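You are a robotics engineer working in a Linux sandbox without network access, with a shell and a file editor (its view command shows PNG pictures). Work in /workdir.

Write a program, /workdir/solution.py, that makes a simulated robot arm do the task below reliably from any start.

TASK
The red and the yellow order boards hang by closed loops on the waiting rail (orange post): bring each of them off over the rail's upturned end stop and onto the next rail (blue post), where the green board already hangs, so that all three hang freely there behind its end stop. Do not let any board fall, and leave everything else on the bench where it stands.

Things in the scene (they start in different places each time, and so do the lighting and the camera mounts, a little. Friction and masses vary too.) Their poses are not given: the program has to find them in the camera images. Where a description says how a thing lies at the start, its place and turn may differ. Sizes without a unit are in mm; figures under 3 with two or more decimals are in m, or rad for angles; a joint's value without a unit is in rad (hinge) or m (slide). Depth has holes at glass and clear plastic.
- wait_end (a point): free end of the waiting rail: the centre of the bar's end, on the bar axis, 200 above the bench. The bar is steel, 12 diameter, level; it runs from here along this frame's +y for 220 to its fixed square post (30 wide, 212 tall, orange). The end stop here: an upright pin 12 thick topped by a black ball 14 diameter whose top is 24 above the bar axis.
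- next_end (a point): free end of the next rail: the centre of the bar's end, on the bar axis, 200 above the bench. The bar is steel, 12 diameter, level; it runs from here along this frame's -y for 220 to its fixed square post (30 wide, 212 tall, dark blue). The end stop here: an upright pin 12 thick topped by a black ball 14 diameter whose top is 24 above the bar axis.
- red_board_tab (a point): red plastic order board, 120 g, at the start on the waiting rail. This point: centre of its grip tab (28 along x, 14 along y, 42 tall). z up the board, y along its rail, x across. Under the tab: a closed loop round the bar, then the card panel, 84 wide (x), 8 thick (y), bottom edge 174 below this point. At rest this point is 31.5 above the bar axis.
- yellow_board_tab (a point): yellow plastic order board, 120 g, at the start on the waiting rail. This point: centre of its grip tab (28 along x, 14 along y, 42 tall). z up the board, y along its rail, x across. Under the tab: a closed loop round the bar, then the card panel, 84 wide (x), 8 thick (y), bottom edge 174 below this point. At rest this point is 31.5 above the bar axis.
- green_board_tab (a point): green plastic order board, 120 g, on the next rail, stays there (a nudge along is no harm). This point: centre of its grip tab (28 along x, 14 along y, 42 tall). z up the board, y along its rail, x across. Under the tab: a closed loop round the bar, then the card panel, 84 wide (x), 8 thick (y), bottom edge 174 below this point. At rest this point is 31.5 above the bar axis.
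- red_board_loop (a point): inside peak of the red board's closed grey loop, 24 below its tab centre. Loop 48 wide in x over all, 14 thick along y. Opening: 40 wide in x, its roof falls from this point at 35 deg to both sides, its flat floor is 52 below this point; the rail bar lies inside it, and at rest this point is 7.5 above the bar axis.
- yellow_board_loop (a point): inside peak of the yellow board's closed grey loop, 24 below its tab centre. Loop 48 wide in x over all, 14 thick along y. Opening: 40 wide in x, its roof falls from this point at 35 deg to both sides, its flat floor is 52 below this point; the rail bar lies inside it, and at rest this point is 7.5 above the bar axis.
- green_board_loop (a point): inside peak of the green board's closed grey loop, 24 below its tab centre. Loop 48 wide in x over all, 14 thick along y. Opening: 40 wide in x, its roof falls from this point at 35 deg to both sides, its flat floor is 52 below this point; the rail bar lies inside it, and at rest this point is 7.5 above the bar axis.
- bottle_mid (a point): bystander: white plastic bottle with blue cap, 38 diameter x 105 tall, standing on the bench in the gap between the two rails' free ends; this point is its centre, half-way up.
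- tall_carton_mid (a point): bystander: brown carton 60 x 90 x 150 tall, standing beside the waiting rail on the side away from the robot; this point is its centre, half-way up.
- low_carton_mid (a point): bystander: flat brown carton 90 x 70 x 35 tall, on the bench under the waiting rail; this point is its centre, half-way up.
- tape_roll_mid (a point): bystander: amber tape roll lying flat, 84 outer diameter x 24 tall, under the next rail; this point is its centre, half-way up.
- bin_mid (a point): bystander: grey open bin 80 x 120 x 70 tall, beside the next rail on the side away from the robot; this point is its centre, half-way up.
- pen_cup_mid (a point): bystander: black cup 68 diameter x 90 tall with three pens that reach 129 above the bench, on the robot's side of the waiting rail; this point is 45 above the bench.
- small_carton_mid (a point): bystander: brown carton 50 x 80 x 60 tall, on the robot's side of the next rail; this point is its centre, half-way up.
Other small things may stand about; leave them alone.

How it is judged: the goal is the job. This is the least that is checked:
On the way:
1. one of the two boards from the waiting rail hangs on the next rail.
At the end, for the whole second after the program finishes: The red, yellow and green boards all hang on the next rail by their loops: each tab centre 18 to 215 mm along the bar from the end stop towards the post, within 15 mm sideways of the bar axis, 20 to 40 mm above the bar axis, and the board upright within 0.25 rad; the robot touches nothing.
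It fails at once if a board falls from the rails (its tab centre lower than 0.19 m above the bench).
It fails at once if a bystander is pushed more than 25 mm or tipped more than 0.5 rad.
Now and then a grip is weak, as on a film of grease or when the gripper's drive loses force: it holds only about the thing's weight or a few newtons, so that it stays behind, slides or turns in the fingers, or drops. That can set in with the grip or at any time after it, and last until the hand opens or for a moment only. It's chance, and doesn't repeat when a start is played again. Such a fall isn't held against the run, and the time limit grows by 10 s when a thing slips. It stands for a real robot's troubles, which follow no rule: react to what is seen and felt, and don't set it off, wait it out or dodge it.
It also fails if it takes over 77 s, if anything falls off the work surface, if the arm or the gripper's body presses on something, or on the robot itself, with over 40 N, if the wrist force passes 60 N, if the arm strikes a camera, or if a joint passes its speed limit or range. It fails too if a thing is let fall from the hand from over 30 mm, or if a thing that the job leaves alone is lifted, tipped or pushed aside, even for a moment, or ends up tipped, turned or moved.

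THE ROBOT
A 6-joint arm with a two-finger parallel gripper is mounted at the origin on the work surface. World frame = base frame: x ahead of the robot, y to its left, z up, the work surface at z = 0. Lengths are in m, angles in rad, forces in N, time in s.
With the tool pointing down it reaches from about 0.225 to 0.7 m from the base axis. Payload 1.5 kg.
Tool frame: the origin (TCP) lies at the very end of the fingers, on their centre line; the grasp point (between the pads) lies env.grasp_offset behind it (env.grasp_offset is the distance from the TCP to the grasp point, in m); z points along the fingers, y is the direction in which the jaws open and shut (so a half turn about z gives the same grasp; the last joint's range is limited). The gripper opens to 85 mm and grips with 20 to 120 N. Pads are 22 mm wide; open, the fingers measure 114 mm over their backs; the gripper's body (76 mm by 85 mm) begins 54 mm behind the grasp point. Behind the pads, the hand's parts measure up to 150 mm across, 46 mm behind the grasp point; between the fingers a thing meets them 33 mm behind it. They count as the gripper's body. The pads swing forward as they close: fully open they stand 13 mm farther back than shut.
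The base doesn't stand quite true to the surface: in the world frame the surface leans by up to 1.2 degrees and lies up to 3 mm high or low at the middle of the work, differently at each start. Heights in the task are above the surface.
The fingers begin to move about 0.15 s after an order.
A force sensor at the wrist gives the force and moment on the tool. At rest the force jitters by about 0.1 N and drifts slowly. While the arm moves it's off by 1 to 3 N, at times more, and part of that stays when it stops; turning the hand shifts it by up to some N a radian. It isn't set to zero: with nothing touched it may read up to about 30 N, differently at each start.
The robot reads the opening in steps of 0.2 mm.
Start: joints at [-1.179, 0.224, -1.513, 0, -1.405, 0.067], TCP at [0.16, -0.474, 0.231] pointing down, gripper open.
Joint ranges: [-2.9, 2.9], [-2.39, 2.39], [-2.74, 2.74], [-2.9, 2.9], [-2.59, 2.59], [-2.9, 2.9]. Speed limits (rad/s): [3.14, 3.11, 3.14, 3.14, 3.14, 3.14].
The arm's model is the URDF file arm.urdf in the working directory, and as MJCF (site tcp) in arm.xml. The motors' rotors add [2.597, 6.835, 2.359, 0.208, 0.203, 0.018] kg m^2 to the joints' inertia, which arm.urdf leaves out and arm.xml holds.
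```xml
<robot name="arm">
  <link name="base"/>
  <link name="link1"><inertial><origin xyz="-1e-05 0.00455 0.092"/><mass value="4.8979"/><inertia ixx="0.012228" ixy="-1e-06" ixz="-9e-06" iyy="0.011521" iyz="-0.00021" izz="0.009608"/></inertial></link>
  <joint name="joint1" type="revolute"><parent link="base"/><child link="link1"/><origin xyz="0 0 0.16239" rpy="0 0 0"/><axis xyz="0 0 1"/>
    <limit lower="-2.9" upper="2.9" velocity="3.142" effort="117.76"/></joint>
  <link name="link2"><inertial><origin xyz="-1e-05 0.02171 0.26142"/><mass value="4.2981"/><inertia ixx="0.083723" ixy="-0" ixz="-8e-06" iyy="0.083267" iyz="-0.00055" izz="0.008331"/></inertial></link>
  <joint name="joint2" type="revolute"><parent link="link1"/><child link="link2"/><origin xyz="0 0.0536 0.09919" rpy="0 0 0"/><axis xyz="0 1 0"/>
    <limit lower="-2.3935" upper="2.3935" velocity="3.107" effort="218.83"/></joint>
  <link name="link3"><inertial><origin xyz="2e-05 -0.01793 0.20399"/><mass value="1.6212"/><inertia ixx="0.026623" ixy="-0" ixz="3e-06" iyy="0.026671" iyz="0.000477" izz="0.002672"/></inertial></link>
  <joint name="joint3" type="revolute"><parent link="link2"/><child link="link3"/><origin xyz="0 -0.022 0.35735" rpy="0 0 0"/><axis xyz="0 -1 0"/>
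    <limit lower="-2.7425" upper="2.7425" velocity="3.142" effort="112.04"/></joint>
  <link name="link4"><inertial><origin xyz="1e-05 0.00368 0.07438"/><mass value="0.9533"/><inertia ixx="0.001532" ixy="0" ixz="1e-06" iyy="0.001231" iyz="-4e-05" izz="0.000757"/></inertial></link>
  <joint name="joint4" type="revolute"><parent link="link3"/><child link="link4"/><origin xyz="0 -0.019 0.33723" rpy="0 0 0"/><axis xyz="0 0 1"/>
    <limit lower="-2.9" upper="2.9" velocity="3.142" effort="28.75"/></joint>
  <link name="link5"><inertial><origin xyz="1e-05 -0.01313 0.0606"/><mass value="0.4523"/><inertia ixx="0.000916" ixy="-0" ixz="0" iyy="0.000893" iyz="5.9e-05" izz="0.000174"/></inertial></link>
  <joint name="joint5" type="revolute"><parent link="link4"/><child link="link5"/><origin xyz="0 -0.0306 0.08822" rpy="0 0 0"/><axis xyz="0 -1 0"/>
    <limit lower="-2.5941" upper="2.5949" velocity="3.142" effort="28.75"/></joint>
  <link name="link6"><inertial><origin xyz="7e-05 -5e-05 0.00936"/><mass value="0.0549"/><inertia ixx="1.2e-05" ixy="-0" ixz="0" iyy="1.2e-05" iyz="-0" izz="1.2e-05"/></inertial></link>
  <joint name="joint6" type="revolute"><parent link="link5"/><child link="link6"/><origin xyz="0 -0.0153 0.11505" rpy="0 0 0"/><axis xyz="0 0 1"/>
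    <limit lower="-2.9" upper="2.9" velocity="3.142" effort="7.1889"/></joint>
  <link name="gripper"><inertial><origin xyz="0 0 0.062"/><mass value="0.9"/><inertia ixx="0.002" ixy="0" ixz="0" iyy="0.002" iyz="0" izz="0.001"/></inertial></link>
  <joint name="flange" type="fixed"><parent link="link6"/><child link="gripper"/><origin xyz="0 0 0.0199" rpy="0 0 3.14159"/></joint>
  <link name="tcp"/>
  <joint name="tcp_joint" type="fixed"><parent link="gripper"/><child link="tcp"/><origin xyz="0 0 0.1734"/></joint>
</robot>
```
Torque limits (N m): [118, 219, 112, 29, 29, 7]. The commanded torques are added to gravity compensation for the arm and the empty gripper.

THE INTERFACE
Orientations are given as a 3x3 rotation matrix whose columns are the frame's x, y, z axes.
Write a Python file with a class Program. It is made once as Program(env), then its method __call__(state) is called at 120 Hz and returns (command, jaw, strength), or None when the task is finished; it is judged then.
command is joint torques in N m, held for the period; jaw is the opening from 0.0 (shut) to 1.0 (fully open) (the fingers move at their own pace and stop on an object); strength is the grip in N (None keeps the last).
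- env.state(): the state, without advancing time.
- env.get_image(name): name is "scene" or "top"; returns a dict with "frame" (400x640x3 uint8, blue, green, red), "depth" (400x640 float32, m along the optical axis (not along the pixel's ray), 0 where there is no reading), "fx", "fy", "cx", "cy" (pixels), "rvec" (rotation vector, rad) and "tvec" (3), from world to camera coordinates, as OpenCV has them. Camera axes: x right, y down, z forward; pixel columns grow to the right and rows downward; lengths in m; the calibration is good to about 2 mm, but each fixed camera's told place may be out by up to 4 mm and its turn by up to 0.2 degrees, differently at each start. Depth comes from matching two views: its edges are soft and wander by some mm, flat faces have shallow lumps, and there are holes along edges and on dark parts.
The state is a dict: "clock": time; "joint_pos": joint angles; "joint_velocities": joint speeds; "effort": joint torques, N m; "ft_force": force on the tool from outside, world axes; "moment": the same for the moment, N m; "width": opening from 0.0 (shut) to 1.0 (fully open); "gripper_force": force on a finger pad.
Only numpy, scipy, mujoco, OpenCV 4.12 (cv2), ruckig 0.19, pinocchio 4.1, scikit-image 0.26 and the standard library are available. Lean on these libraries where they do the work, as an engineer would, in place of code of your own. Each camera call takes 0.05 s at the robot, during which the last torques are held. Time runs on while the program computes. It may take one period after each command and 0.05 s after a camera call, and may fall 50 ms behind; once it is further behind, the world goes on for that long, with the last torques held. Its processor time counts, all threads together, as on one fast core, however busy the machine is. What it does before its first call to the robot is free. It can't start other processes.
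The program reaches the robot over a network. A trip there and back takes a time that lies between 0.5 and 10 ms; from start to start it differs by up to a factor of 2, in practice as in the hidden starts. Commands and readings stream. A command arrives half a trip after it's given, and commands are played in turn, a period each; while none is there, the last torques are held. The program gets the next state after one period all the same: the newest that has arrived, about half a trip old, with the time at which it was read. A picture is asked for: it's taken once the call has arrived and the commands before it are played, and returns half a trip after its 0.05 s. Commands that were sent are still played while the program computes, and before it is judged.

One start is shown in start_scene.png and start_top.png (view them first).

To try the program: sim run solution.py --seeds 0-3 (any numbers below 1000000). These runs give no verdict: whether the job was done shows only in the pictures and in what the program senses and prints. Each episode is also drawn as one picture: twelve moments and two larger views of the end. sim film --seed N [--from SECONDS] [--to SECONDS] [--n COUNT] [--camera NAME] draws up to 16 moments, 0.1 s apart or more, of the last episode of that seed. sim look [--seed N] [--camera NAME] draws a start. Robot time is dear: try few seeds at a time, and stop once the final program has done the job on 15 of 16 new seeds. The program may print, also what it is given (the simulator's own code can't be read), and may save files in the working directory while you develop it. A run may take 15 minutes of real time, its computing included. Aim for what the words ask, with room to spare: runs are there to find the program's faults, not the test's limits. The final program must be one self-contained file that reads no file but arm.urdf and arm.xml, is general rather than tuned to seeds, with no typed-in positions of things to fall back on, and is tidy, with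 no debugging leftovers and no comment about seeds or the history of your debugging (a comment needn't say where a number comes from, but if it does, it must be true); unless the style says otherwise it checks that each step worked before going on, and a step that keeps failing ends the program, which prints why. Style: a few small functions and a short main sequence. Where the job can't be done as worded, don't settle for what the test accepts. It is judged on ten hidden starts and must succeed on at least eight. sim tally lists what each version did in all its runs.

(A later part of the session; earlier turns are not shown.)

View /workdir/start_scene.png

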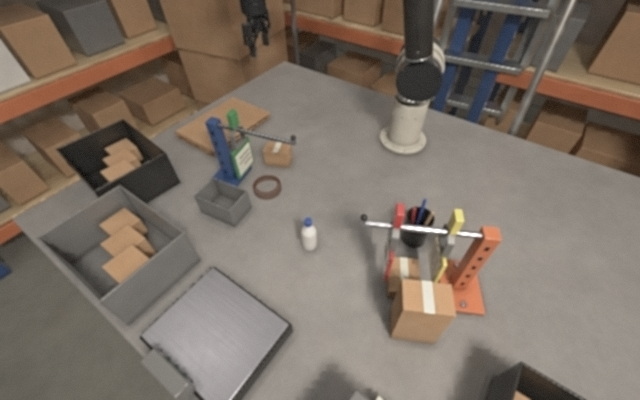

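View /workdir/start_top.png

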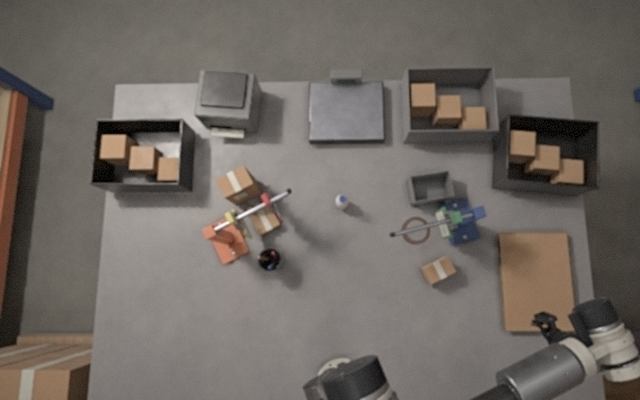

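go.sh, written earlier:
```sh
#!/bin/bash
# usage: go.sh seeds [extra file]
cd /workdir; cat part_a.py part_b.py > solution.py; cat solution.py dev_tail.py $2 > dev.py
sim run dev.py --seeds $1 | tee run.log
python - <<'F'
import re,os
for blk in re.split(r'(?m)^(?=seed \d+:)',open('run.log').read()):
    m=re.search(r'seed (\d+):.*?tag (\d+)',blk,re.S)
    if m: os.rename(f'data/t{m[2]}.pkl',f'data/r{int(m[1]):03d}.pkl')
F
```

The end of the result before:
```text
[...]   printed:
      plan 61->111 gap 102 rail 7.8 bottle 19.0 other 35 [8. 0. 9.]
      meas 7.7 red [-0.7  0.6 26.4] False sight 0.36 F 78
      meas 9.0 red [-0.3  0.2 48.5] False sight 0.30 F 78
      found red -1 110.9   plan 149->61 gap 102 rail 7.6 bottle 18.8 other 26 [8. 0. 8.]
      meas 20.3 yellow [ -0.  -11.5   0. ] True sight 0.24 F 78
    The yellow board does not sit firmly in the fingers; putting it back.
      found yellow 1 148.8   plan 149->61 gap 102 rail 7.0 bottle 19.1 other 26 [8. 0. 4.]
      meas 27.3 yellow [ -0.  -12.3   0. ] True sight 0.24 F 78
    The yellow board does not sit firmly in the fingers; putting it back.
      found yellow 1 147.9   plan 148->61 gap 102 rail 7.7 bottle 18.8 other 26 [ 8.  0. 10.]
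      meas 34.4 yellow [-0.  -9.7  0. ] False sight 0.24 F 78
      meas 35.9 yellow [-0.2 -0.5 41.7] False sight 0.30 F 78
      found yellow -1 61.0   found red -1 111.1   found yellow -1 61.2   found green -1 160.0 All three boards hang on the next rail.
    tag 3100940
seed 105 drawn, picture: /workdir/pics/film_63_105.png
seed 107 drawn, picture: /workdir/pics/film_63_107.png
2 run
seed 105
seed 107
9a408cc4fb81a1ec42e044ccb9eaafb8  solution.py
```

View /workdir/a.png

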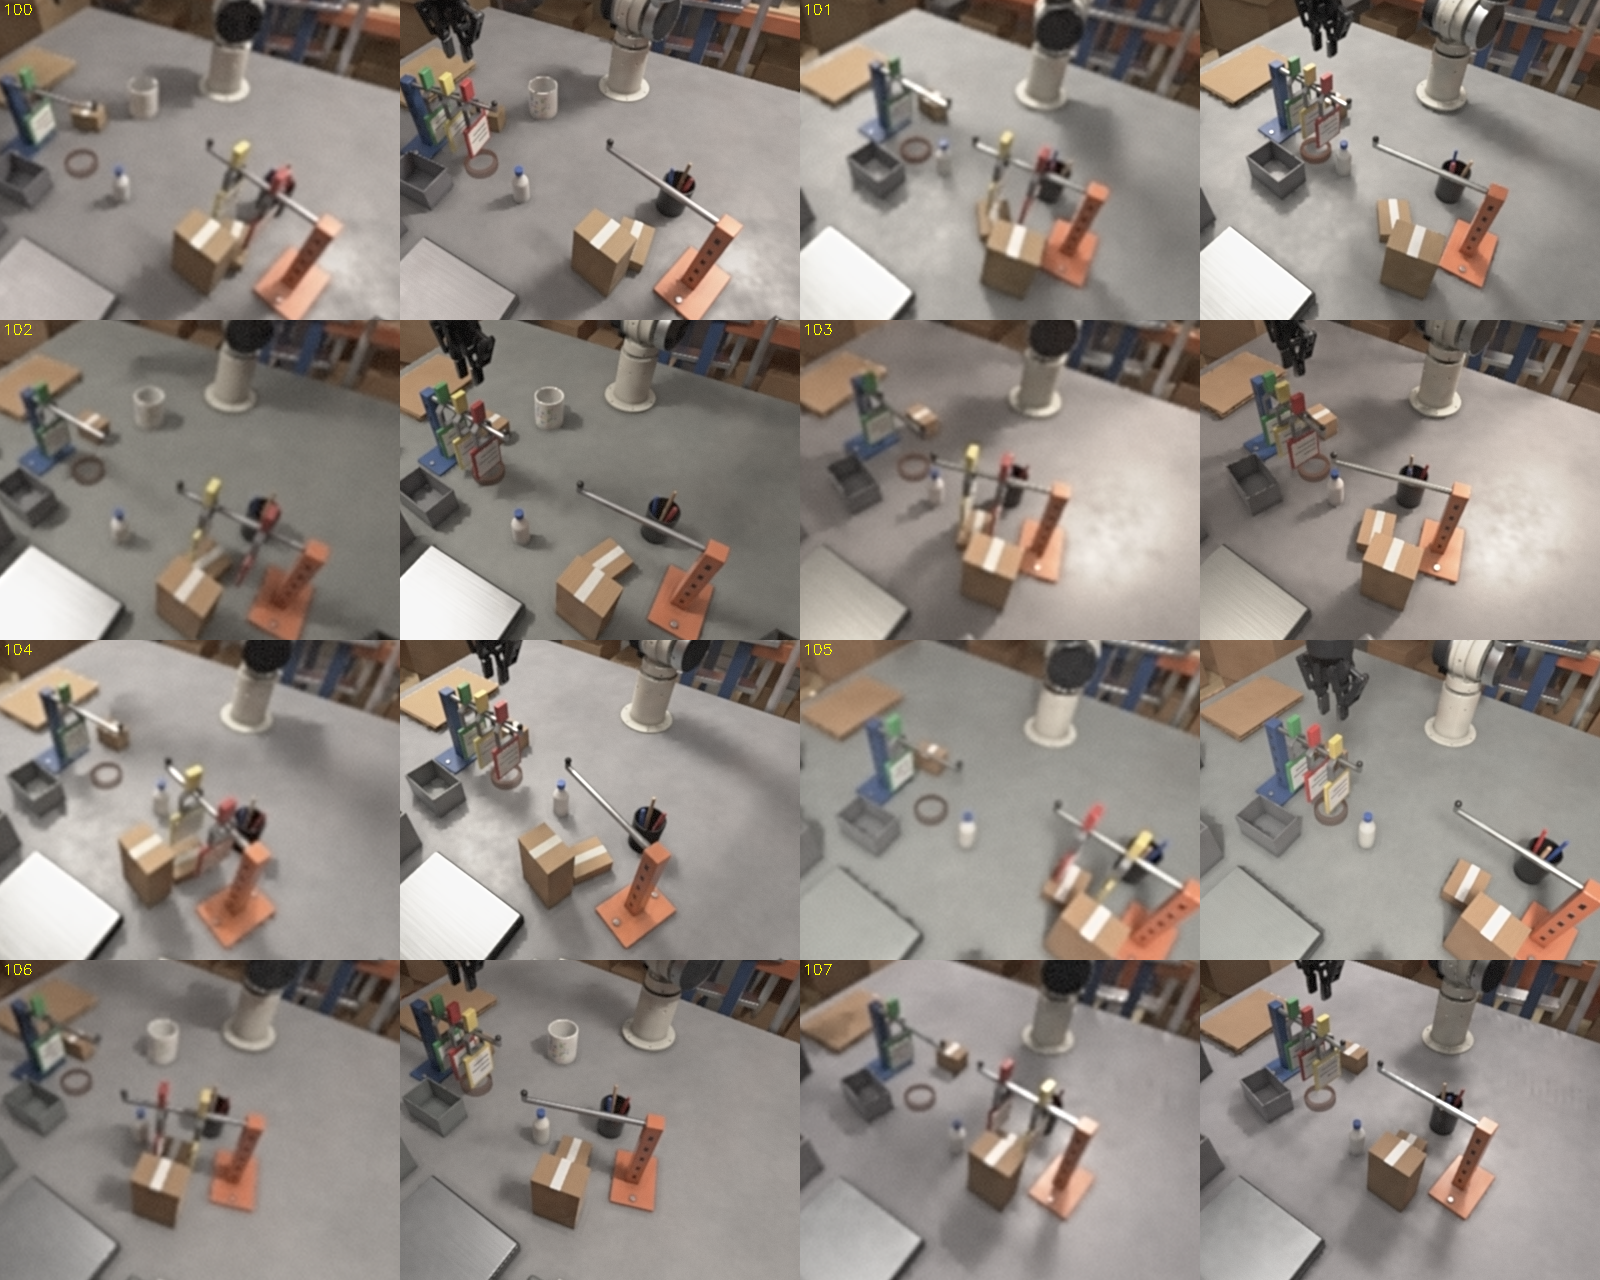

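```bash
cd /workdir && cat part_a.py
```

```bash
cd /workdir && cat part_b.py; cat ld.py; cat go.sh; cat dev_tail.py; sim tally
```

```text
"""Move the red and the yellow order board from the waiting rail to the next rail.

Both fixed cameras map the rails, the boards and whatever stands near them. Each board
is taken by its tab and carried along a path that keeps as clear of all of that as it
can; on the way the camera checks how the board sits in the fingers.

Lengths are in m. Positions are in the bench frame (z up from the bench top) and frames
are 4x4 matrices. A pose is (x, y, z, yaw, roll, pitch) of the middle of a board's loop.
"""
import itertools
from dataclasses import dataclass

import cv2
import numpy as np
import pinocchio as pin
from scipy import interpolate, ndimage, optimize, spatial
from scipy.spatial.transform import Rotation

DT = 1 / 120

# Rails.
BAR_HEIGHT, BAR_RADIUS, BAR_LENGTH = 0.200, 0.006, 0.220
BALL_HEIGHT, BALL_RADIUS = 0.217, 0.007
POST_ALONG, POST_HALF, POST_HEIGHT = 0.235, 0.015, 0.212

# A board, from the middle of its loop. Boxes are (centre, half sizes).
TAB_Z, PEAK_Z, FLOOR_Z = 0.053, 0.029, -0.023
LOOP_HALF_WIDTH, LOOP_WALL, LOOP_HALF_THICK, ROOF_SLOPE = 0.020, 0.004, 0.007, np.radians(35)
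TAB = ((0, 0, TAB_Z), (0.014, 0.007, 0.021))
PANEL = ((0, 0, -0.075), (0.042, 0.004, 0.046))
FINGERS = ((0, 0, TAB_Z + 0.010), (0.014, 0.022, 0.028))
HANG_HEIGHT = BAR_HEIGHT + 0.0315 - TAB_Z
SLIDE_HEIGHT = BAR_HEIGHT                       # bar central in the loop
PASS_HEIGHT = (BAR_HEIGHT + BALL_HEIGHT) / 2    # end stop central in the loop

# The bottle, as (height, radius) of spheres that stand for its cap and upper body.
BOTTLE = ((0.097, 0.013), (0.083, 0.013), (0.068, 0.020), (0.052, 0.020))

# Hue and its spread, in degrees.
HUES = {"red": (-4, 12), "orange": (18, 8), "yellow": (50, 18), "green": (125, 35), "blue": (220, 24)}


class Failure(Exception):
    """The job cannot go on."""


# ---------------------------------------------------------------- geometry

def frame(pose):
    """Frame of a pose, or frames of an array of poses."""
    pose = np.asarray(pose, float)
    result = np.tile(np.eye(4), pose.shape[:-1] + (1, 1))
    result[..., :3, :3] = Rotation.from_euler("ZYX", pose[..., 3:]).as_matrix()
    result[..., :3, 3] = pose[..., :3]
    return result


def moved(offset):
    return frame([*offset, 0, 0, 0])


def apply(transform, points):
    return points @ transform[:3, :3].T + transform[:3, 3]


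def unit(vectors):
    return vectors / np.linalg.norm(vectors, axis=-1, keepdims=True)


@dataclass
class Rail:
    end: np.ndarray     # x, y of the free end
    yaw: float
    inward: int         # +1 if the bar runs from its end along the frame's +y, else -1

    def pose(self, along, height):
        """Upright board pose `along` the bar from its end."""
        direction = self.inward * np.array([-np.sin(self.yaw), np.cos(self.yaw)])
        return np.array([*(self.end + along * direction), height, self.yaw, 0, 0])

    def coordinates(self, points):
        """Distance of points across the bar and along it."""
        offset, cos, sin = points[..., :2] - self.end, np.cos(self.yaw), np.sin(self.yaw)
        return offset @ [cos, sin], self.inward * offset @ [-sin, cos]

    def holds(self, point, margin):
        """Whether a board at a point is on this rail, at least `margin` behind the end stop."""
        across, along = self.coordinates(point)
        return abs(across) < 0.015 and margin < along < BAR_LENGTH

    def spheres(self):
        """Rows (x, y, z, radius) that fill the bar and its end stop."""
        bar = [(*self.pose(s, BAR_HEIGHT)[:3], BAR_RADIUS) for s in np.arange(0, BAR_LENGTH, 0.007)]
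        return np.array(bar + [(*self.end, PASS_HEIGHT, BAR_RADIUS), (*self.end, BALL_HEIGHT, BALL_RADIUS)])


# ---------------------------------------------------------------- vision

class View:
    """Several shots of one camera merged, in the bench frame as that camera sees it."""

    def __init__(self, shots, bench=None):
        shot = shots[0]
        depths = np.sort([s["depth"] for s in shots], axis=0)
        middle = len(shots) - 1 - np.count_nonzero(depths, axis=0) // 2
        self.depth = np.take_along_axis(depths, middle[None], axis=0)[0]
        self.focal, self.centre = np.array([shot["fx"], shot["fy"]]), np.array([shot["cx"], shot["cy"]])
        pixels = np.dstack(np.indices(self.depth.shape)[::-1])
        rays = np.dstack([(pixels - self.centre) / self.focal, np.ones(self.depth.shape)])
        from_world = pin.SE3(cv2.Rodrigues(np.array(shot["rvec"]))[0], np.ravel(shot["tvec"])).homogeneous
        local = rays * self.depth[..., None]
        self.bench = fit_bench(apply(np.linalg.inv(from_world), local[::2, ::2])) if bench is None else bench
        self.from_bench = from_world @ self.bench
        to_bench = np.linalg.inv(self.from_bench)
        self.eye, self.points = to_bench[:3, 3], apply(to_bench, local)
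        self.height = np.where(in_work_area(self.points) & (self.depth > 0), self.points[..., 2], -1)
        image = np.mean([s["frame"] for s in shots], axis=0, dtype=np.float32)
        self.image = image / np.median(image[abs(self.height) < 0.004], axis=0)     # the bench becomes (1, 1, 1)
        self.hsv = cv2.cvtColor(self.image, cv2.COLOR_BGR2HSV)

    def project(self, points):
        local = apply(self.from_bench, points)
        return local[..., :2] / local[..., 2:] * self.focal + self.centre

    def at_height(self, points, height):
        """x, y where the lines of sight to points cross a height; depth blurs thin things along them."""
        rays = points - self.eye
        return (self.eye + rays * (height - self.eye[2]) / rays[:, 2:])[:, :2]

    def beyond(self, points):
        """How far beyond each point the camera sees; 0 where it has no reading."""
        seen = ndimage.map_coordinates(self.depth, self.project(points).T[::-1], order=0)
        return np.where(seen > 0, seen - apply(self.from_bench, points)[:, 2], 0)

    def hides(self, points):
        return self.beyond(points) < -0.02

    def off_hue(self, colour):
        """Degrees by which each pixel's hue lies outside a colour's range; negative inside it."""
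        hue, spread = HUES[colour]
        return abs((self.hsv[..., 0] - hue + 180) % 360 - 180) - spread

    def coloured(self, colour, low, high):
        """Mask of what has a colour and lies between two heights."""
        return (self.off_hue(colour) < 0) & (self.hsv[..., 1] > 0.18) & (self.height > low) & (self.height < high)

    def patch(self, colour, low, high):
        """Points of the largest patch of a colour between two heights, or None."""
        labels, _ = ndimage.label(self.coloured(colour, low, high))
        sizes = np.bincount(labels.ravel())[1:]
        return self.points[labels == sizes.argmax() + 1] if sizes.max(initial=0) >= 12 else None


def in_work_area(points):
    return (points[..., 0] > 0.2) & (points[..., 0] < 0.72) & (abs(points[..., 1]) < 0.6)


def fit_bench(points):
    """Bench frame in the world, from the plane that most of the low points lie in."""
    points = points[in_work_area(points) & (abs(points[..., 2]) < 0.025)]
    design = np.c_[points[:, :2], np.ones(len(points))]
    inliers = np.ones(len(points), bool)
    for tolerance in (0.010, 0.006, 0.004, 0.004, 0.004):
        plane = np.linalg.lstsq(design[inliers], points[inliers, 2], rcond=None)[0]
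        inliers = abs(points[:, 2] - design @ plane) < tolerance
    return frame([0, 0, plane[2], 0, -plane[0], plane[1]])


def dashes(start, stop, step=0.003):
    """A straight edge as short segments, shape (n, 2, 3)."""
    points = np.linspace(start, stop, int(np.linalg.norm(np.subtract(stop, start)) / step) + 2)
    return np.stack([points[:-1], points[1:]], axis=1)


def ring(centre, axis, radius):
    across = unit(np.cross(axis, [0, 1, 0]))
    angles = np.linspace(0, 2 * np.pi, 33)[:, None]
    points = centre + radius * (np.cos(angles) * across + np.sin(angles) * np.cross(unit(axis), across))
    return np.stack([points[:-1], points[1:]], axis=1)


def rod_outline(start, stop, radius, eye):
    side = radius * unit(np.cross(eye - start, np.subtract(stop, start)))
    return np.vstack([dashes(start + k * side, stop + k * side, 0.006) for k in (-1, 1)])


def box_outline(box, eye):
    """The edges of a box that border a face turned to the eye."""
    centre, half = np.array(box)
    edges = []
    for a, b in itertools.combinations(np.array(list(itertools.product((-1, 1), repeat=3))), 2):
        if sum(a != b) == 1 and any((a == b) & (a * (eye - centre) > half)):
            edges.append(dashes(centre + a * half, centre + b * half))
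    return np.vstack(edges)


def ball_outline(eye):
    centre = np.array([0, 0, BALL_HEIGHT])
    return ring(centre, eye - centre, 0.85 * BALL_RADIUS)     # blur eats into dark things


def post_outline(eye):
    edges = box_outline(((0, 0, POST_HEIGHT / 2), (POST_HALF, POST_HALF, POST_HEIGHT / 2)), eye)
    return edges[edges[:, 0, 2] > POST_HEIGHT / 2]


def tab_outline(eye):
    return box_outline(TAB, eye)


def bottle_outline(eye):
    up = np.array([0, 0, 1.0])
    rim = ring(0.089 * up, up, 0.010)
    return np.vstack([ring(0.105 * up, up, 0.010), rim[rim[:, 0, :2] @ eye[:2] > 0],
                      rod_outline(0 * up, 0.068 * up, 0.019, eye)])


def search(cost, bounds, rounds):
    """Global minimum of a cost that takes its candidates as columns."""
    return optimize.differential_evolution(cost, bounds, strategy="rand1bin", maxiter=rounds, tol=5e-4,
                                           polish=False, vectorized=True, updating="deferred", rng=0).x


def edge_strength(profiles, black):
    """Strength of the colour step along each profile; round a black thing only brightening counts."""
    steps = ndimage.gaussian_filter1d(np.sqrt(profiles.clip(0, 2)), 5, axis=1, order=1)
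    strength = 16 * steps.sum(axis=2).clip(0) if black else np.linalg.norm(steps, axis=2)
    return np.sqrt(strength + 0.0005)


def fit_edges(parts, spans):
    """The x within +-spans for which the outlines of parts(x) lie on the strongest edges.

    parts(x) lists (view, frame, outline). The pictures are sampled once across every piece
    of outline, which is taken to move linearly with x.
    """
    spans = np.asarray(spans, float)
    offsets = np.linspace(-16, 16, 321, dtype=np.float32)       # tenths of a pixel apart
    nudged = [parts(1e-4 * row) for row in np.eye(len(spans))]
    strengths, slopes = [], []
    for k, (view, place, outline) in enumerate(parts(0 * spans)):
        edges = outline(apply(np.linalg.inv(place), view.eye))
        edges = edges[~view.hides(apply(place, edges[:, 0]))]
        if len(edges) == 0:
            continue
        ends = view.project(apply(place, edges))
        middle, normal = ends.mean(axis=1), unit(ends[:, 1] - ends[:, 0])[:, ::-1] * [-1, 1]
        scan = np.float32(middle[:, None] + offsets[:, None] * normal[:, None])
        strengths.append(edge_strength(cv2.remap(view.image, scan, None, cv2.INTER_CUBIC), outline is ball_outline))
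        shifted = np.array([view.project(apply(other[k][1], edges)).mean(axis=1) for other in nudged])
        slopes.append(((shifted - middle) * normal).sum(axis=2).T / 1e-4)
    if not strengths:
        raise Failure("what the camera should check is hidden")
    strengths, slopes = np.vstack(strengths), np.vstack(slopes)

    def cost(x):
        index = np.rint((slopes @ x - offsets[0]) * 10).astype(int).clip(0, len(offsets) - 1)
        return -np.take_along_axis(strengths, index, axis=1).sum(axis=0)

    return search(cost, np.c_[-spans, spans], 300)


def spot_tab(view, colour):
    """Rough x, y of a hanging board's tab, or None if there is none of that colour."""
    patch = view.patch(colour, 0.215, 0.262)
    if patch is None:
        return None
    points = view.points[(view.height > 0.215) & (view.height < 0.262)]     # with the faces that glare has bleached
    near = np.linalg.norm(points[:, :2] - np.median(patch[:, :2], axis=0), axis=1) < 0.024
    return view.at_height(points[near], 0.234).mean(axis=0)


def rough_rail(scene, top, colour, inward, tabs):
    """A rail from its coloured post, its tabs and the line of bar-high points between them."""
    post = top.patch(colour, 0.197, 0.225)
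    if post is None:
        raise Failure(f"cannot see the {colour} post")
    post = top.at_height(post, POST_HEIGHT).mean(axis=0)
    bar = scene.at_height(scene.points[(scene.height > 0.175) & (scene.height < 0.205)], BAR_HEIGHT)
    bar = bar[spatial.distance.cdist(bar, [*tabs, post]).min(axis=1) > 0.04]

    def support(rail):
        across, along = rail.coordinates(bar)
        on_bar = across[(along > 0.015) & (along < BAR_LENGTH)]
        return np.exp(-(on_bar / 0.008) ** 2).sum() + 100 * np.exp(-(rail.coordinates(tabs)[0] / 0.008) ** 2).sum()

    return max((Rail(Rail(post + [side, 0], yaw, inward).pose(-POST_ALONG, 0)[:2], yaw, inward)
                for yaw in np.arange(-1, 1, 0.012) for side in np.linspace(-0.012, 0.012, 9)), key=support)


def rack_parts(view, rail, tabs, shift):
    places = [(0, 0, ball_outline), (POST_ALONG, 0, post_outline)] + [(s, HANG_HEIGHT, tab_outline) for s in tabs]
    return [(view, frame(rail.pose(along, height) + [*shift, 0, 0, 0]), outline) for along, height, outline in places]


def fit_racks(scene, top, racks, shift, scale):
    """Both racks (a rail and its tabs' places along it) and the shift with which the top camera sees them."""
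    def varied(rail, tabs, x):
        end = apply(frame(rail.pose(x[2], 0)), np.array([x[0], 0, 0]))[:2]
        return Rail(end, rail.yaw + rail.inward * (x[0] - x[1]) / POST_ALONG, rail.inward), tabs - x[2] + x[3:]

    def result(x):
        return [varied(*racks[0], x[:5]), varied(*racks[1], x[5:9])], shift + x[9:]

    def parts(x):
        new_racks, new_shift = result(x)
        return [part for rack in new_racks
                for part in rack_parts(scene, *rack, np.zeros(3)) + rack_parts(top, *rack, new_shift)]

    # Per rail: its end and its post sideways, the whole lengthways, each tab. Then the shift.
    spans = np.r_[0.012, 0.012, 0.020, 0.006, 0.006, 0.014, 0.012, 0.016, 0.008, 0.016, 0.016, 0.010]
    return result(fit_edges(parts, scale * spans))


def standing_points(views, racks):
    """Points on things tall enough for a board to meet, other than the rails and boards."""
    clouds = []
    for (view, shift), (other, other_shift) in itertools.permutations(views):
        smooth = cv2.morphologyEx(view.depth, cv2.MORPH_GRADIENT, np.ones((3, 3))) < 0.016
        points = view.points[smooth & (view.height > 0.045) & (view.height < 0.165)] - shift
        clouds.append(points[other.beyond(points + other_shift) < 0.06])     # blur makes points in mid-air
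    points = np.vstack(clouds)
    for rail, tabs in racks:
        across, along = rail.coordinates(points)
        board = (abs(across) < 0.055) & (abs(along[:, None] - tabs).min(axis=1) < 0.02)
        rack = (abs(across) < 0.035) & (along > -0.025) & (along < POST_ALONG + 0.035)
        points = points[~board & ~rack]
    return points


def find_bottle(views, rails):
    """x, y of the bottle: the blue cap nearest the gap between the rails, refined on its outline."""
    blue = np.vstack([view.at_height(view.points[view.coloured("blue", 0.06, 0.115)], 0.1) - shift[:2]
                      for view, shift in views])
    blue = blue[np.max([rail.coordinates(blue)[1] for rail in rails], axis=0) < 0.07]
    blue = blue[(spatial.distance.cdist(blue, blue) < 0.02).sum(axis=1) >= 8]
    if len(blue) == 0:
        raise Failure("cannot see the bottle")
    nearest = blue[np.linalg.norm(blue - (rails[0].end + rails[1].end) / 2, axis=1).argmin()]
    spot = np.median(blue[np.linalg.norm(blue - nearest, axis=1) < 0.03], axis=0)

    def parts(x):
        return [(view, moved(np.r_[spot + x, 0] + shift), bottle_outline) for view, shift in views]

    return spot + fit_edges(parts, [0.008, 0.008])


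@dataclass
class Layout:
    bench: np.ndarray           # bench frame in the world, from both cameras
    scene_bench: np.ndarray     # the same from the scene camera alone
    waiting: Rail
    target: Rail
    tabs: dict                  # colour -> distance along its rail at the start
    obstacles: np.ndarray       # rows (x, y, z, radius)


def find_racks(scene, top):
    """The waiting and the next rack, and the shift with which the top camera sees them."""
    racks, shift = [], np.zeros(3)
    for post, inward, colours in (("orange", 1, ("red", "yellow")), ("blue", -1, ("green",))):
        tabs = [spot_tab(scene, colour) for colour in colours]
        if any(tab is None for tab in tabs):
            raise Failure(f"cannot see a board on the rail of the {post} post")
        rail = rough_rail(scene, top, post, inward, np.array(tabs))
        racks.append((rail, rail.coordinates(np.array(tabs))[1]))
    for scale in (1, 0.3):
        racks, shift = fit_racks(scene, top, racks, shift, scale)
    return racks, shift


def place_bench(scene, top, shift, middle):
    """Bench frame in the world: half-way between what the two cameras say of a point amid the work."""
    sight = middle - top.eye
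    top_bench = top.bench @ moved(shift - sight * shift[2] / sight[2])
    bench = pin.SE3.Interpolate(pin.SE3(scene.bench), pin.SE3(top_bench), 0.5).homogeneous
    bench[2, 3] -= 0.6 * apply(bench, middle * [1, 1, 0])[2]    # the bench lies nearer z = 0 than they can tell
    return bench


def survey(scene, top):
    """Map the bench in the scene camera; the top camera refines the map and its place."""
    racks, shift = find_racks(scene, top)
    (waiting, (red, yellow)), (target, (green,)) = racks
    views = [(scene, np.zeros(3)), (top, shift)]
    bottle = find_bottle(views, (waiting, target))
    points = standing_points(views, racks)
    points = points[np.linalg.norm(points[:, :2] - bottle, axis=1) > 0.032]
    cells, counts = np.unique(np.round(points / 0.012), axis=0, return_counts=True)
    others = np.insert(cells[counts > 1] * 0.012, 3, 0.008, axis=1)
    obstacles = np.vstack([waiting.spheres(), target.spheres(), [(*bottle, *sphere) for sphere in BOTTLE], others])
    bench = place_bench(scene, top, shift, np.r_[(waiting.end + target.end) / 2, BAR_HEIGHT])
    return Layout(bench, scene.bench, waiting, target, {"red": red, "yellow": yellow, "green": green}, obstacles)


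def find_board(view, colour, layout):
    """The rail a board hangs on and how far along it."""
    spot = spot_tab(view, colour)
    for rail in (layout.waiting, layout.target):
        if spot is not None and rail.holds(spot, 0):
            along = rail.coordinates(spot)[1]
            fit = fit_edges(lambda x: [(view, frame(rail.pose(along + x[0], HANG_HEIGHT)), tab_outline)], [0.006])
            return rail, along + fit[0]
    raise Failure(f"the {colour} board hangs on neither rail")


def box_surface(box, step=0.003):
    """Rows (point, outward normal) that cover a box."""
    centre, half = np.array(box)
    ticks = [np.linspace(-h + step / 2, h - step / 2, round(2 * h / step)) for h in half]
    return np.array([(*(centre + point), *(side * np.eye(3)[axis])) for axis in range(3) for side in (-1, 1)
                     for point in itertools.product(*ticks[:axis], [side * half[axis]], *ticks[axis + 1:])])


def painted_surface():
    """The coloured part of a held board: not under the pads, the loop or the white card."""
    tab, panel = box_surface(TAB), box_surface(PANEL)
    card = (abs(panel[:, 0]) < 0.036) & (abs(panel[:, 2] + 0.078) < 0.038)
    loop = (panel[:, 5] > 0) & (abs(panel[:, 0]) < LOOP_HALF_WIDTH + LOOP_WALL)
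    return np.vstack([tab[tab[:, 4] == 0], panel[~card & ~loop]])


PAINT = painted_surface()
SLIP_DOWN, SLIP_ROLL = 0.007, 0.1       # as the camera sees them; less is within its scatter


def displacement(x, y, z, roll):
    """Frames of a board that is shifted, and rolled about its tab."""
    return frame(np.stack(np.broadcast_arrays(x, y, z + TAB_Z, 0, roll, 0), axis=-1)) @ moved([0, 0, -TAB_Z])


def measure_board(view, colour, place):
    """How far (y, z, roll) a held board is from the frame where it should be, and whether that shows a slip.

    Depth gives the plane of the panel and the board's colour gives its place in that plane.
    """
    local = apply(np.linalg.inv(place), view.points)
    sight = unit(apply(np.linalg.inv(place), view.eye) - PANEL[0])
    face = local[(abs(local - [0, 0, -0.085]) < [0.034, 0.018, 0.03]).all(axis=2), 1]
    y = np.median(face) - PANEL[1][1] * np.clip(sight[1] / 0.2, -1, 1) if len(face) > 20 else 0
    near = (abs(local - [0, y, -0.04]) < [0.1, 0.016, 0.13]).all(axis=2)
    tint = (1 - view.off_hue(colour) / 12).clip(0, 1) * (view.hsv[..., 1] / 0.4).clip(0, 1) ** 2
    tint *= ndimage.binary_dilation(near, iterations=2)
    if tint.sum() < 15:
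        return (0, 0, 0), False
    paint = PAINT[(PAINT[:, 3:] @ sight > -0.3) & ~view.hides(apply(place, PAINT[:, :3]))]

    def cost(x):
        frames = place @ displacement(x[0], y, *x[1:])
        turns = frames[:, :3, :3].transpose(0, 2, 1)
        points = paint[:, :3] @ turns + frames[:, None, :3, 3]
        areas = (unit(view.eye - points) * (paint[:, 3:] @ turns)).sum(axis=2).clip(0)
        return -(areas * (cv2.remap(tint, np.float32(view.project(points)), None, cv2.INTER_LINEAR) - 0.2)).sum(axis=1)

    face_on = abs(sight[1]) > 0.25      # seen edge-on, only the height can be trusted
    _, z, roll = search(cost, [(-0.005 * face_on, 0.005 * face_on), (-0.04, 0.01), (-0.4 * face_on, 0.4 * face_on)], 50)
    return (y * face_on, z, roll), z * np.hypot(*sight[:2]) < -SLIP_DOWN or abs(roll) > SLIP_ROLL


# ---------------------------------------------------------------- path planning

POSE_SCALE = np.array([1, 1, 1, 0.06, 0.08, 0.08])      # m of travel that a unit of each coordinate is worth
KEEP_AWAY = 0.022                                       # obstacles nearer than this push the path aside
SHOULDER, WRIST_REACH = np.array([0, 0, 0.262]), 0.755
WRIST_Z = 0.345                                         # the wrist's centre above a held board's loop


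def box_distance(points, box):
    excess = abs(points - box[0]) - box[1]
    return np.linalg.norm(excess.clip(0), axis=-1) + excess.max(axis=-1).clip(None, 0)


def board_distance(points):
    """Distance from points in a board's frame to the board and the fingers on it."""
    x, y, z = abs(points[..., 0]), abs(points[..., 1]), points[..., 2]
    roof = (z - PEAK_Z) * np.cos(ROOF_SLOPE) + x * np.sin(ROOF_SLOPE)
    opening = np.maximum.reduce([x - LOOP_HALF_WIDTH, FLOOR_Z - z, roof])
    wall, face = abs(opening - LOOP_WALL / 2) - LOOP_WALL / 2, y - LOOP_HALF_THICK
    loop = np.hypot(wall.clip(0), face.clip(0)) + np.maximum(wall, face).clip(None, 0)
    return np.minimum.reduce([loop, box_distance(points, PANEL), box_distance(points, FINGERS)])


def gaps(frames, spheres):
    """Gap between boards at frames and spheres; the leading axes broadcast."""
    local = np.einsum("...i,...ij->...j", spheres[..., :3] - frames[..., :3, 3], frames[..., :3, :3])
    return board_distance(local) - spheres[..., 3]


def overreach(frames):
    wrist = frames[..., :3, 3] + WRIST_Z * frames[..., :3, 2]
    return (np.linalg.norm(wrist - SHOULDER, axis=-1) - WRIST_REACH).clip(0)


def resample(poses, step):
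    """Poses evenly spaced along a polyline."""
    travel = np.r_[0, np.cumsum(np.linalg.norm(np.diff(poses, axis=0) * POSE_SCALE, axis=1) + 1e-9)]
    return interpolate.interp1d(travel, poses, axis=0)(np.linspace(0, travel[-1], max(int(travel[-1] / step), 6)))


def relax(sketch, obstacles):
    """Bend a spline from a sketched path away from the obstacles, keeping its ends."""
    controls = resample(sketch, 0.012)
    count = len(controls)
    knots = np.r_[0, 0, 0, np.linspace(0, 1, count - 2), 1, 1, 1]
    spline = interpolate.BSpline(knots, np.eye(count), 3)
    basis, scale = spline(np.linspace(0, 1, 3 * count)), POSE_SCALE / 0.01
    first, second = np.diff(np.eye(count), axis=0), np.diff(np.eye(count), 2, axis=0)
    stiffness = 0.01 * first.T @ first + 0.05 * second.T @ second
    tilt_weight = np.array([0, 0, 0, 0, 0.001, 0.002])
    nudges = np.vstack([np.zeros(6), 1e-3 * np.diag(1 / scale)])[:, None]
    tree = spatial.cKDTree(obstacles[:, :3])

    def with_ends(inner):
        return np.vstack([controls[0] * scale, inner.reshape(-1, 6), controls[-1] * scale])

    def cost(inner):
        scaled = with_ends(inner)
        poses = basis @ scaled / scale
        frames = frame((poses + nudges).reshape(-1, 6)).reshape(7, -1, 4, 4)
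        centres = spatial.cKDTree(frames[0, :, :3, 3] - 0.04 * frames[0, :, :3, 2])
        pairs = centres.sparse_distance_matrix(tree, 0.125, output_type="ndarray")
        pairs = pairs[gaps(frames[0, pairs["i"]], obstacles[pairs["j"]]) < KEEP_AWAY]
        crowding = (1 - gaps(frames[:, pairs["i"]], obstacles[pairs["j"]]) / KEEP_AWAY).clip(0) ** 5
        penalty = np.array([np.bincount(pairs["i"], row, len(poses)) for row in crowding])
        penalty = penalty + (overreach(frames) / 0.02) ** 2
        spring = stiffness @ scaled + tilt_weight * scaled
        slope = basis.T @ (penalty[1:] - penalty[0]).T / 1e-3 + 2 * spring
        return penalty[0].sum() + (scaled * spring).sum(), slope[1:-1].ravel()

    inner = optimize.minimize(cost, (controls[1:-1] * scale).ravel(), jac=True, method="L-BFGS-B",
                              options={"maxfun": 120, "ftol": 1e-4}).x
    return resample(spline(np.linspace(0, 1, 20 * count)) @ with_ends(inner) / scale, 0.002)


def sketch_path(layout, start, stop, roll):
    """A first guess: off one rail, over the gap (rolled aside if asked), onto the other."""
    waiting, target = layout.waiting, layout.target
    gap = waiting.end - target.end
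    out = min(0.03, np.linalg.norm(gap) / 3)
    middle = (waiting.pose(-out, PASS_HEIGHT) + target.pose(-out, PASS_HEIGHT)) / 2
    if np.linalg.norm(gap) < 0.08:
        middle[3] = np.arctan2(-gap[0], gap[1])     # edgeways between the two end stops
    middle[2] += min(0.04, np.linalg.norm(gap) / 4)
    poses = np.array([waiting.pose(start, SLIDE_HEIGHT), waiting.pose(min(start, 0.02), PASS_HEIGHT),
                      waiting.pose(-out, PASS_HEIGHT), middle, target.pose(-out, PASS_HEIGHT),
                      target.pose(0.02, PASS_HEIGHT), target.pose(stop, SLIDE_HEIGHT)])
    poses[1:-1, 4] = roll
    return poses


def plan(layout, start, stop):
    """Poses from `start` along the waiting rail to `stop` along the next."""
    best, best_clearance = None, 0.001
    for roll in (0, 0.4, -0.4):
        path = relax(sketch_path(layout, start, stop, roll), layout.obstacles)
        frames = frame(path)
        clearance = np.min(gaps(frames[:, None], layout.obstacles).min(axis=1) - overreach(frames))
        if clearance > best_clearance + 0.001:
            best, best_clearance = path, clearance
        if best_clearance > 0.0065:
            break
    if best is None:
        raise Failure("there is no clear way from one rail to the other")
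    return best
```

```text


# ---------------------------------------------------------------- the arm

ROTOR_INERTIA = np.array([2.597, 6.835, 2.359, 0.208, 0.203, 0.018])
DRY_FRICTION = np.array([5.8, 12.5, 7.0, 1.35, 1.65, 0.41])         # measured on the arm
VISCOUS_FRICTION = np.array([4.7, 14.0, 3.8, 0.72, 0.95, 0.35])
BANDWIDTH = np.array([16, 16, 16, 19, 19, 24])
FULL_OPENING, GRIP_FORCE = 0.085, 80


class Arm:
    """Torque control. Its motions are generators that yield one command a period."""

    def __init__(self, env):
        self.model = pin.buildModelFromUrdf("arm.urdf")
        self.model.armature[:] = ROTOR_INERTIA
        self.data, self.tcp_id = self.model.createData(), self.model.getFrameId("tcp")
        self.state, self.opening = env.state(), FULL_OPENING
        self.force_zero = self.state["ft_force"].copy()

    @property
    def width(self):
        return self.state["width"] * FULL_OPENING

    def empty(self):
        """Whether the fingers have closed on nothing."""
        return self.opening == 0 and self.width < 0.009

    def squeeze(self):
        """The pads' force as a share of what is asked for."""
        return self.state["gripper_force"] / GRIP_FORCE

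    def load(self):
        return np.linalg.norm(self.state["ft_force"] - self.force_zero)

    def tcp(self, q=None):
        pin.framesForwardKinematics(self.model, self.data, self.state["joint_pos"] if q is None else q)
        return self.data.oMf[self.tcp_id].homogeneous

    def solve(self, goal, q):
        """Joint angles near q that bring the TCP to a frame."""
        for _ in range(20):
            error = pin.log6(pin.SE3(np.linalg.inv(self.tcp(q)) @ goal)).vector
            if np.linalg.norm(error) < 1e-6 and np.all(abs(q) < self.model.upperPositionLimit - 0.05):
                return q
            q = q + np.linalg.solve(pin.computeFrameJacobian(self.model, self.data, q, self.tcp_id), error)
        raise Failure("the path leaves the arm's reach")

    def command(self, q, v, a, friction=0):
        torque = pin.rnea(self.model, self.data, q, v, a) - pin.computeGeneralizedGravity(self.model, self.data, q)
        return torque + friction, self.opening / FULL_OPENING, GRIP_FORCE

    def rest(self, seconds):
        """Brake and stand still; the joints' friction holds the arm."""
        for _ in range(round(seconds / DT)):
            v = self.state["joint_velocities"]
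            yield self.command(self.state["joint_pos"], v, -20 * v)

    def follow(self, frames, bump_force, alarm):
        """Track TCP frames, one a period. Stops and returns False on a bump, an empty grip or an alarm."""
        angles = [self.state["joint_pos"]]
        for k, goal in enumerate(frames):
            angles.append(self.solve(goal, angles[-1]))
            if k % 40 == 39:
                yield from self.rest(DT)
        angles = np.array(angles[1:])
        speeds = np.gradient(angles, DT, axis=0)
        accelerations = np.gradient(speeds, DT, axis=0)
        bump_force, integral = max(bump_force, self.load() + 3), np.zeros(6)      # it may start in contact
        for k, (q, v, a) in enumerate(zip(angles, speeds, accelerations)):
            self.force_zero += (self.state["ft_force"] - self.force_zero) * DT / 1.5
            if self.load() > bump_force or self.empty() or alarm():
                yield from self.rest(0.2)
                return False
            error = angles[max(k - 1, 0)] - self.state["joint_pos"]       # the readings are about a period old
            lag = speeds[max(k - 1, 0)] - self.state["joint_velocities"]
            integral += error * DT
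            a = a + BANDWIDTH ** 2 * (error + BANDWIDTH / 6 * integral) + 1.7 * BANDWIDTH * lag
            yield self.command(q, v, a, DRY_FRICTION * np.tanh((v + 6 * error) / 0.004) + VISCOUS_FRICTION * v)
        return True

    def set_jaws(self, opening):
        """Move the fingers and wait until they stand."""
        self.opening = opening
        yield from self.rest(0.25)
        for _ in range(20):
            before = self.width
            yield from self.rest(0.1)
            if abs(self.width - before) < 0.0003:
                break


def timed(poses, speed, blend):
    """Poses along a polyline, one a period, at given speeds and blended over some seconds."""
    levers = [1, 1, 1, 0.12, 0.32, 0.32]        # a tilt swings the wrist much farther than the loop
    lengths = np.linalg.norm(np.diff(poses, axis=0) * levers, axis=1)
    times = np.r_[0, np.cumsum(lengths / speed + 1e-6)]
    ticks = np.arange(-3 * blend, times[-1] + 3 * blend + 0.1, DT).clip(0, times[-1])
    samples = interpolate.interp1d(times, poses, axis=0)(ticks)
    return ndimage.gaussian_filter1d(samples, blend / DT, axis=0, mode="nearest", truncate=3)


# ---------------------------------------------------------------- the job

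HOVER_HEIGHT = HANG_HEIGHT + 0.09
JAW_GAP, BOARD_SPACING = 0.032, 0.05
WEAK, FIRM = 0.7, 0.9       # shares of the grip force
ATTEMPTS = 4


def carry_speed(path, layout):
    """Slow past the end stops, quicker away from them."""
    distance = spatial.distance.cdist(path[:, :2], [layout.waiting.end, layout.target.end]).min(axis=1)
    return (3 * distance).clip(0.075, 0.25)


class Program:
    def __init__(self, env):
        self.env, self.arm, self.layout = env, Arm(env), None
        # The TCP on a board: pointing down, jaws along the rail, pads just above the tab's middle.
        self.grip = self.usual_grip = frame([0, 0, TAB_Z + 0.002 - env.grasp_offset, 0, 0, np.pi])
        self.steps = self.job()

    def __call__(self, state):
        self.arm.state = state
        try:
            return next(self.steps, None)
        except Failure as reason:
            print(f"Stopped: {reason}.")
            return None

    def job(self):
        self.arm.opening = JAW_GAP
        scene = yield from self.look("scene", 7)
        top = yield from self.look("top", 7)
        self.layout = layout = survey(scene, top)
        slot = layout.tabs["green"]
        for colour in sorted(("red", "yellow"), key=layout.tabs.get):
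            slot = yield from self.transfer(colour, slot - BOARD_SPACING)
        view = yield from self.look("scene", 3)
        for colour in layout.tabs:
            rail, along = find_board(view, colour, layout)
            if rail is not layout.target or along < 0.02:
                raise Failure(f"the {colour} board does not hang behind the next rail's end stop")
        print("All three boards hang on the next rail.")

    def transfer(self, colour, slot):
        """Hang a board at `slot` along the next rail, taking it anew after a slip; returns where it hangs."""
        layout = self.layout
        rail, along = layout.waiting, layout.tabs[colour]
        for _ in range(ATTEMPTS):
            path = plan(layout, along, slot) if rail is layout.waiting else None
            if not (yield from self.pick(rail, along)):
                print(f"The grip on the {colour} board did not take.")
            elif path is None:
                yield from self.move([rail.pose(slot, SLIDE_HEIGHT)], 0.08)
            else:
                yield from self.carry(colour, path)
            yield from self.set_down()
            rail, along = find_board((yield from self.look("scene", 3)), colour, layout)
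            if rail is layout.target and along > slot - 0.012:
                return along
        raise Failure(f"the {colour} board is not in its place after {ATTEMPTS} attempts")

    def pick(self, rail, along):
        """Grip the tab of a hanging board and lift its loop clear of the bar."""
        self.grip = self.usual_grip
        if along < 0.045:       # keep the fingertips above the end stop
            self.grip = moved([0, 0, 0.017]) @ self.grip
        start = self.pose()
        start[2] = max(start[2], HOVER_HEIGHT)
        if not (yield from self.move([start, rail.pose(along, HOVER_HEIGHT)], 0.4, bump_force=20, blend=0.1)):
            raise Failure("the hand met something on its way to a board")
        if not (yield from self.move([rail.pose(along, HANG_HEIGHT)], 0.1)):
            return False
        yield from self.arm.set_jaws(0)
        if abs(self.arm.width - 2 * TAB[1][1]) > 0.004:
            return False
        return (yield from self.move([rail.pose(along, SLIDE_HEIGHT)], 0.06))

    def carry(self, colour, path):
        """Take the held board along its path, or back to the start if its grip fails on the waiting rail.

        The camera checks the grip at the start, before the end stop and after every interruption.
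        """
        waiting, taken = self.layout.waiting, self.grip
        before_stop = np.argmax(waiting.coordinates(path)[1] < 0.03)
        at, interruptions, interrupted = 0, 0, False
        while at < len(path) - 1 and not self.arm.empty():
            place = frame(self.pose()) @ self.grip @ np.linalg.inv(taken)
            (y, z, roll), slipped = measure_board((yield from self.look("scene", 3)), colour, place)
            if waiting.holds(path[at], 0.008) and (slipped or interrupted or self.arm.squeeze() < WEAK):
                print(f"The {colour} board does not sit firmly in the fingers; putting it back.")
                back = path[at::-1].copy()
                back[:, 2] = back[:, 2].clip(self.pose()[2])        # it may be resting on the bar
                yield from self.move(back, 0.1)
                return
            if interrupted:
                self.grip = np.linalg.inv(displacement(0, 0, z, roll)) @ taken
            elif at == 0:       # the jaws centre the board, so an offset along them is the map's error
                self.layout.bench = self.layout.bench @ moved(-y * place[:3, 1])
            goal = before_stop if at < before_stop else len(path) - 1
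            at = yield from self.advance(path, at, goal)
            interrupted = at != goal
            interruptions += interrupted
            if interruptions == ATTEMPTS:
                raise Failure(f"the {colour} board keeps bumping or slipping on its way")

    def advance(self, path, start, goal):
        """Follow a path from one index to another, backing off if cut short; returns the index reached."""
        weakened = False

        def alarm():
            """Stop for a weak grip while the waiting rail can catch the board, else once it is firm again."""
            nonlocal weakened
            weakened |= self.arm.squeeze() < WEAK
            return weakened and (self.arm.squeeze() > FIRM or self.layout.waiting.holds(self.pose(), 0.016))

        leg = path[start:goal + 1]
        if (yield from self.move(leg, carry_speed(leg, self.layout), alarm=alarm)):
            return goal
        print("The grip gave way." if weakened or self.arm.empty() else "The board bumped into something.")
        reached = start + np.argmin(np.linalg.norm((leg - self.pose()) * POSE_SCALE, axis=1))
        back = max(reached - 8, 0)
        yield from self.move(path[back:reached + 1][::-1], 0.05)
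        return back

    def set_down(self):
        """Lower a held board until it hangs, let go and rise."""
        pose = self.pose()
        if self.arm.opening == 0 and not self.arm.empty():
            if not (self.layout.waiting.holds(pose, 0.006) or self.layout.target.holds(pose, 0.006)):
                raise Failure("there is no rail under the board in the hand")
            yield from self.move([[*pose[:2], HANG_HEIGHT + 0.001, pose[3], 0, 0]], 0.04, bump_force=6)
        yield from self.arm.set_jaws(JAW_GAP)
        self.grip = self.usual_grip
        pose = self.pose()
        above = apply(frame(pose), np.array([0, 0, max(HOVER_HEIGHT - pose[2], 0.03)]))
        if not (yield from self.move([[*above, *pose[3:]], [*pose[:2], above[2], pose[3], 0, 0]], 0.15)):
            raise Failure("the hand caught on something as it rose")

    def look(self, camera, count):
        shots = []
        for _ in range(count):
            yield from self.arm.rest(DT)
            shots.append(self.env.get_image(camera))
        return View(shots, self.layout and self.layout.scene_bench)

    def pose(self):
        """Pose of the board that is, or would be, in the hand."""
        place = np.linalg.inv(self.layout.bench) @ self.arm.tcp() @ np.linalg.inv(self.grip)
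        return np.r_[place[:3, 3], Rotation.from_matrix(place[:3, :3]).as_euler("ZYX")]

    def move(self, poses, speed, bump_force=8, blend=0.06, alarm=lambda: False):
        """Move through board poses; False if cut short."""
        samples = timed(np.array([self.pose(), *poses]), speed, blend)
        frames = self.layout.bench @ frame(samples) @ self.grip
        return (yield from self.arm.follow(frames, bump_force, alarm))
import pickle
from part_a import *
np.set_printoptions(suppress=True,linewidth=220,precision=1)
def fix(sh): return [(n,{**im,'depth':im['depth'].astype(np.float32)/1e4},*r) for n,im,*r in sh]
def load(s):
    d=pickle.load(open('data/r%03d.pkl'%s,'rb')); l=d['layout']; L=Layout(**{k:(Rail(**v) if k in('waiting','target') else v) for k,v in l.items()})
    sh=fix(pickle.load(open('data/v%03d.pkl'%s,'rb'))); log=d['log']; out=[]
    for k in range(0,len(sh)-2,3):
        t=sh[k][2]; row=log[np.searchsorted(log[:,0],t)-1]
        out.append((View([x[1] for x in sh[k:k+3]],L.scene_bench),sh[k][3],t,row[15]==0))
    return L,out,d
def tile(V,F,extra=None):
    c=V.project(apply(F,np.array([0,0,-.01]))); z=np.linalg.norm(V.eye-F[:3,3])*5.5
    W=np.array([[z,0,130-z*c[0]],[0,z,190-z*c[1]]]); a=cv2.warpAffine((V.image*130).clip(0,255).astype(np.uint8),W,(266,380),flags=cv2.INTER_CUBIC)
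    for G,col in ((F,(255,255,0)),(extra,(0,0,255))):
        if G is None: continue
        e=apply(np.linalg.inv(G),V.eye)
        for q in V.project(apply(G,np.vstack([box_outline(TAB,e),box_outline(PANEL,e)])[:,0]))@W[:,:2].T+W[:,2]: cv2.circle(a,tuple(np.round(q).astype(int).tolist()),0,col)
    return a
#!/bin/bash
# usage: go.sh seeds [extra file]
cd /workdir; cat part_a.py part_b.py > solution.py; cat solution.py dev_tail.py $2 > dev.py
sim run dev.py --seeds $1 | tee run.log
python - <<'F'
import re,os
for blk in re.split(r'(?m)^(?=seed \d+:)',open('run.log').read()):
    m=re.search(r'seed (\d+):.*?tag (\d+)',blk,re.S)
    if m: os.rename(f'data/t{m[2]}.pkl',f'data/r{int(m[1]):03d}.pkl'); os.rename(f'data/u{m[2]}.pkl',f'data/v{int(m[1]):03d}.pkl')
F


import pickle as _pk, time as _tm, gzip as _gz
_P=Program
_mb=measure_board
def measure_board(v,c,p):
    r=_mb(v,c,p); print('  meas %.1f'%_PR.arm.state['clock'],c,(np.array(r[0])*1e3).round(1),r[1],'sight %.2f'%unit(apply(np.linalg.inv(p),v.eye))[1],'F %.0f'%_PR.arm.state['gripper_force']); return r
_fb=find_board
def find_board(v,c,L):
    r=_fb(v,c,L); print('  found',c,r[0].inward,'%.1f'%(r[1]*1e3),end=' '); return r
_pl=plan
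def plan(L,a,b):
    p=_pl(L,a,b); G=gaps(frame(p)[:,None],L.obstacles)
    print('  plan %.0f->%.0f gap %.0f rail %.1f bottle %.1f other %.0f'%(a*1e3,b*1e3,np.linalg.norm(L.waiting.end-L.target.end)*1e3,G[:,:68].min()*1e3,G[:,68:72].min()*1e3,G[:,72:].min()*1e3),np.degrees(abs(p[:,3:]).max(0)).round()); return p
class _Env:
    def __init__(s,env,prog): s.e=env; s.p=prog; s.grasp_offset=env.grasp_offset; s.state=env.state
    def get_image(s,n):
        im=s.e.get_image(n); p=s.p
        p.shots.append((n,im,p.arm.state['clock'],p.pose() if p.layout else None,p.grip.copy())); return im
class Program(_P):
    def __init__(s,env):
        global _PR; _PR=s
        s.shots=[]; s.log=[]; super().__init__(_Env(env,s))
    def hook(s,st,r): return r
    def __call__(s,st):
        try: r=super().__call__(st)
        except Exception:
            import traceback; traceback.print_exc(file=__import__('sys').stdout); r=None
        if r is not None:
            r=s.hook(st,r)
            s.log.append(np.r_[st['clock'],st['joint_pos'],st['ft_force'],st['moment'],st['width']*85,st['gripper_force'],r[1]*85,r[0],s.pose() if s.layout else np.zeros(6)])
        else:
            tag='%d'%(abs(s.shots[0][1]['tvec'][0])*1e7); print('tag',tag)
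            L=s.layout and {k:(vars(v) if isinstance(v,Rail) else v) for k,v in vars(s.layout).items()}
            sh=[(n,{**im,'depth':(im['depth'].clip(0,6)*1e4).astype(np.uint16)},*r_) for n,im,*r_ in s.shots]
            _pk.dump(dict(shots=sh[:14],log=np.array(s.log),layout=L),open('/workdir/data/t%s.pkl'%tag,'wb'))
            _pk.dump(sh[14:][-48:],open('/workdir/data/u%s.pkl'%tag,'wb'))
        return r
version 1, probe.py: 6 runs, on seeds 0-5; peak wrist force 0 N, highest fall 0 mm, largest shift of a thing to be left alone 0 mm
version 2, probe.py: 24 runs, on seeds 6-29; peak wrist force 0 N, highest fall 0 mm, largest shift of a thing to be left alone 0 mm
version 3, dyn.py: 2 runs, on seeds 0-1; peak wrist force 1 N, highest fall 0 mm, largest shift of a thing to be left alone 0 mm
version 4, dev.py: 4 runs, on seeds 1-4; peak wrist force 6 N, highest fall 0 mm, largest shift of a thing to be left alone 0 mm
version 5, dev.py: 4 runs, on seeds 0,2,25,29; peak wrist force 7 N, highest fall 0 mm, largest shift of a thing to be left alone 0 mm
version 6, dev.py: 4 runs, on seeds 2-3,25,29; peak wrist force 6 N, highest fall 0 mm, largest shift of a thing to be left alone 0 mm
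version 7, dev.py: 2 runs, on seeds 4,9; peak wrist force 6 N, highest fall 1 mm, largest shift of a thing to be left alone 0 mm
version 8, dev.py: 2 runs, on seeds 8,14; peak wrist force 27 N, highest fall 12 mm, largest shift of a thing to be left alone 1 mm
version 9, dev.py: 2 runs, on seeds 14,20; peak wrist force 20 N, highest fall 12 mm, largest shift of a thing to be left alone 0 mm
version 10, dev.py: 5 runs, on seeds 0,2,25,105,107; peak wrist force 6 N, highest fall 0 mm, largest shift of a thing to be left alone 0 mm
version 11, solution.py as it stands: 8 runs, on seeds 100-107; peak wrist force 6 N, highest fall 0 mm, largest shift of a thing to be left alone 0 mm
```

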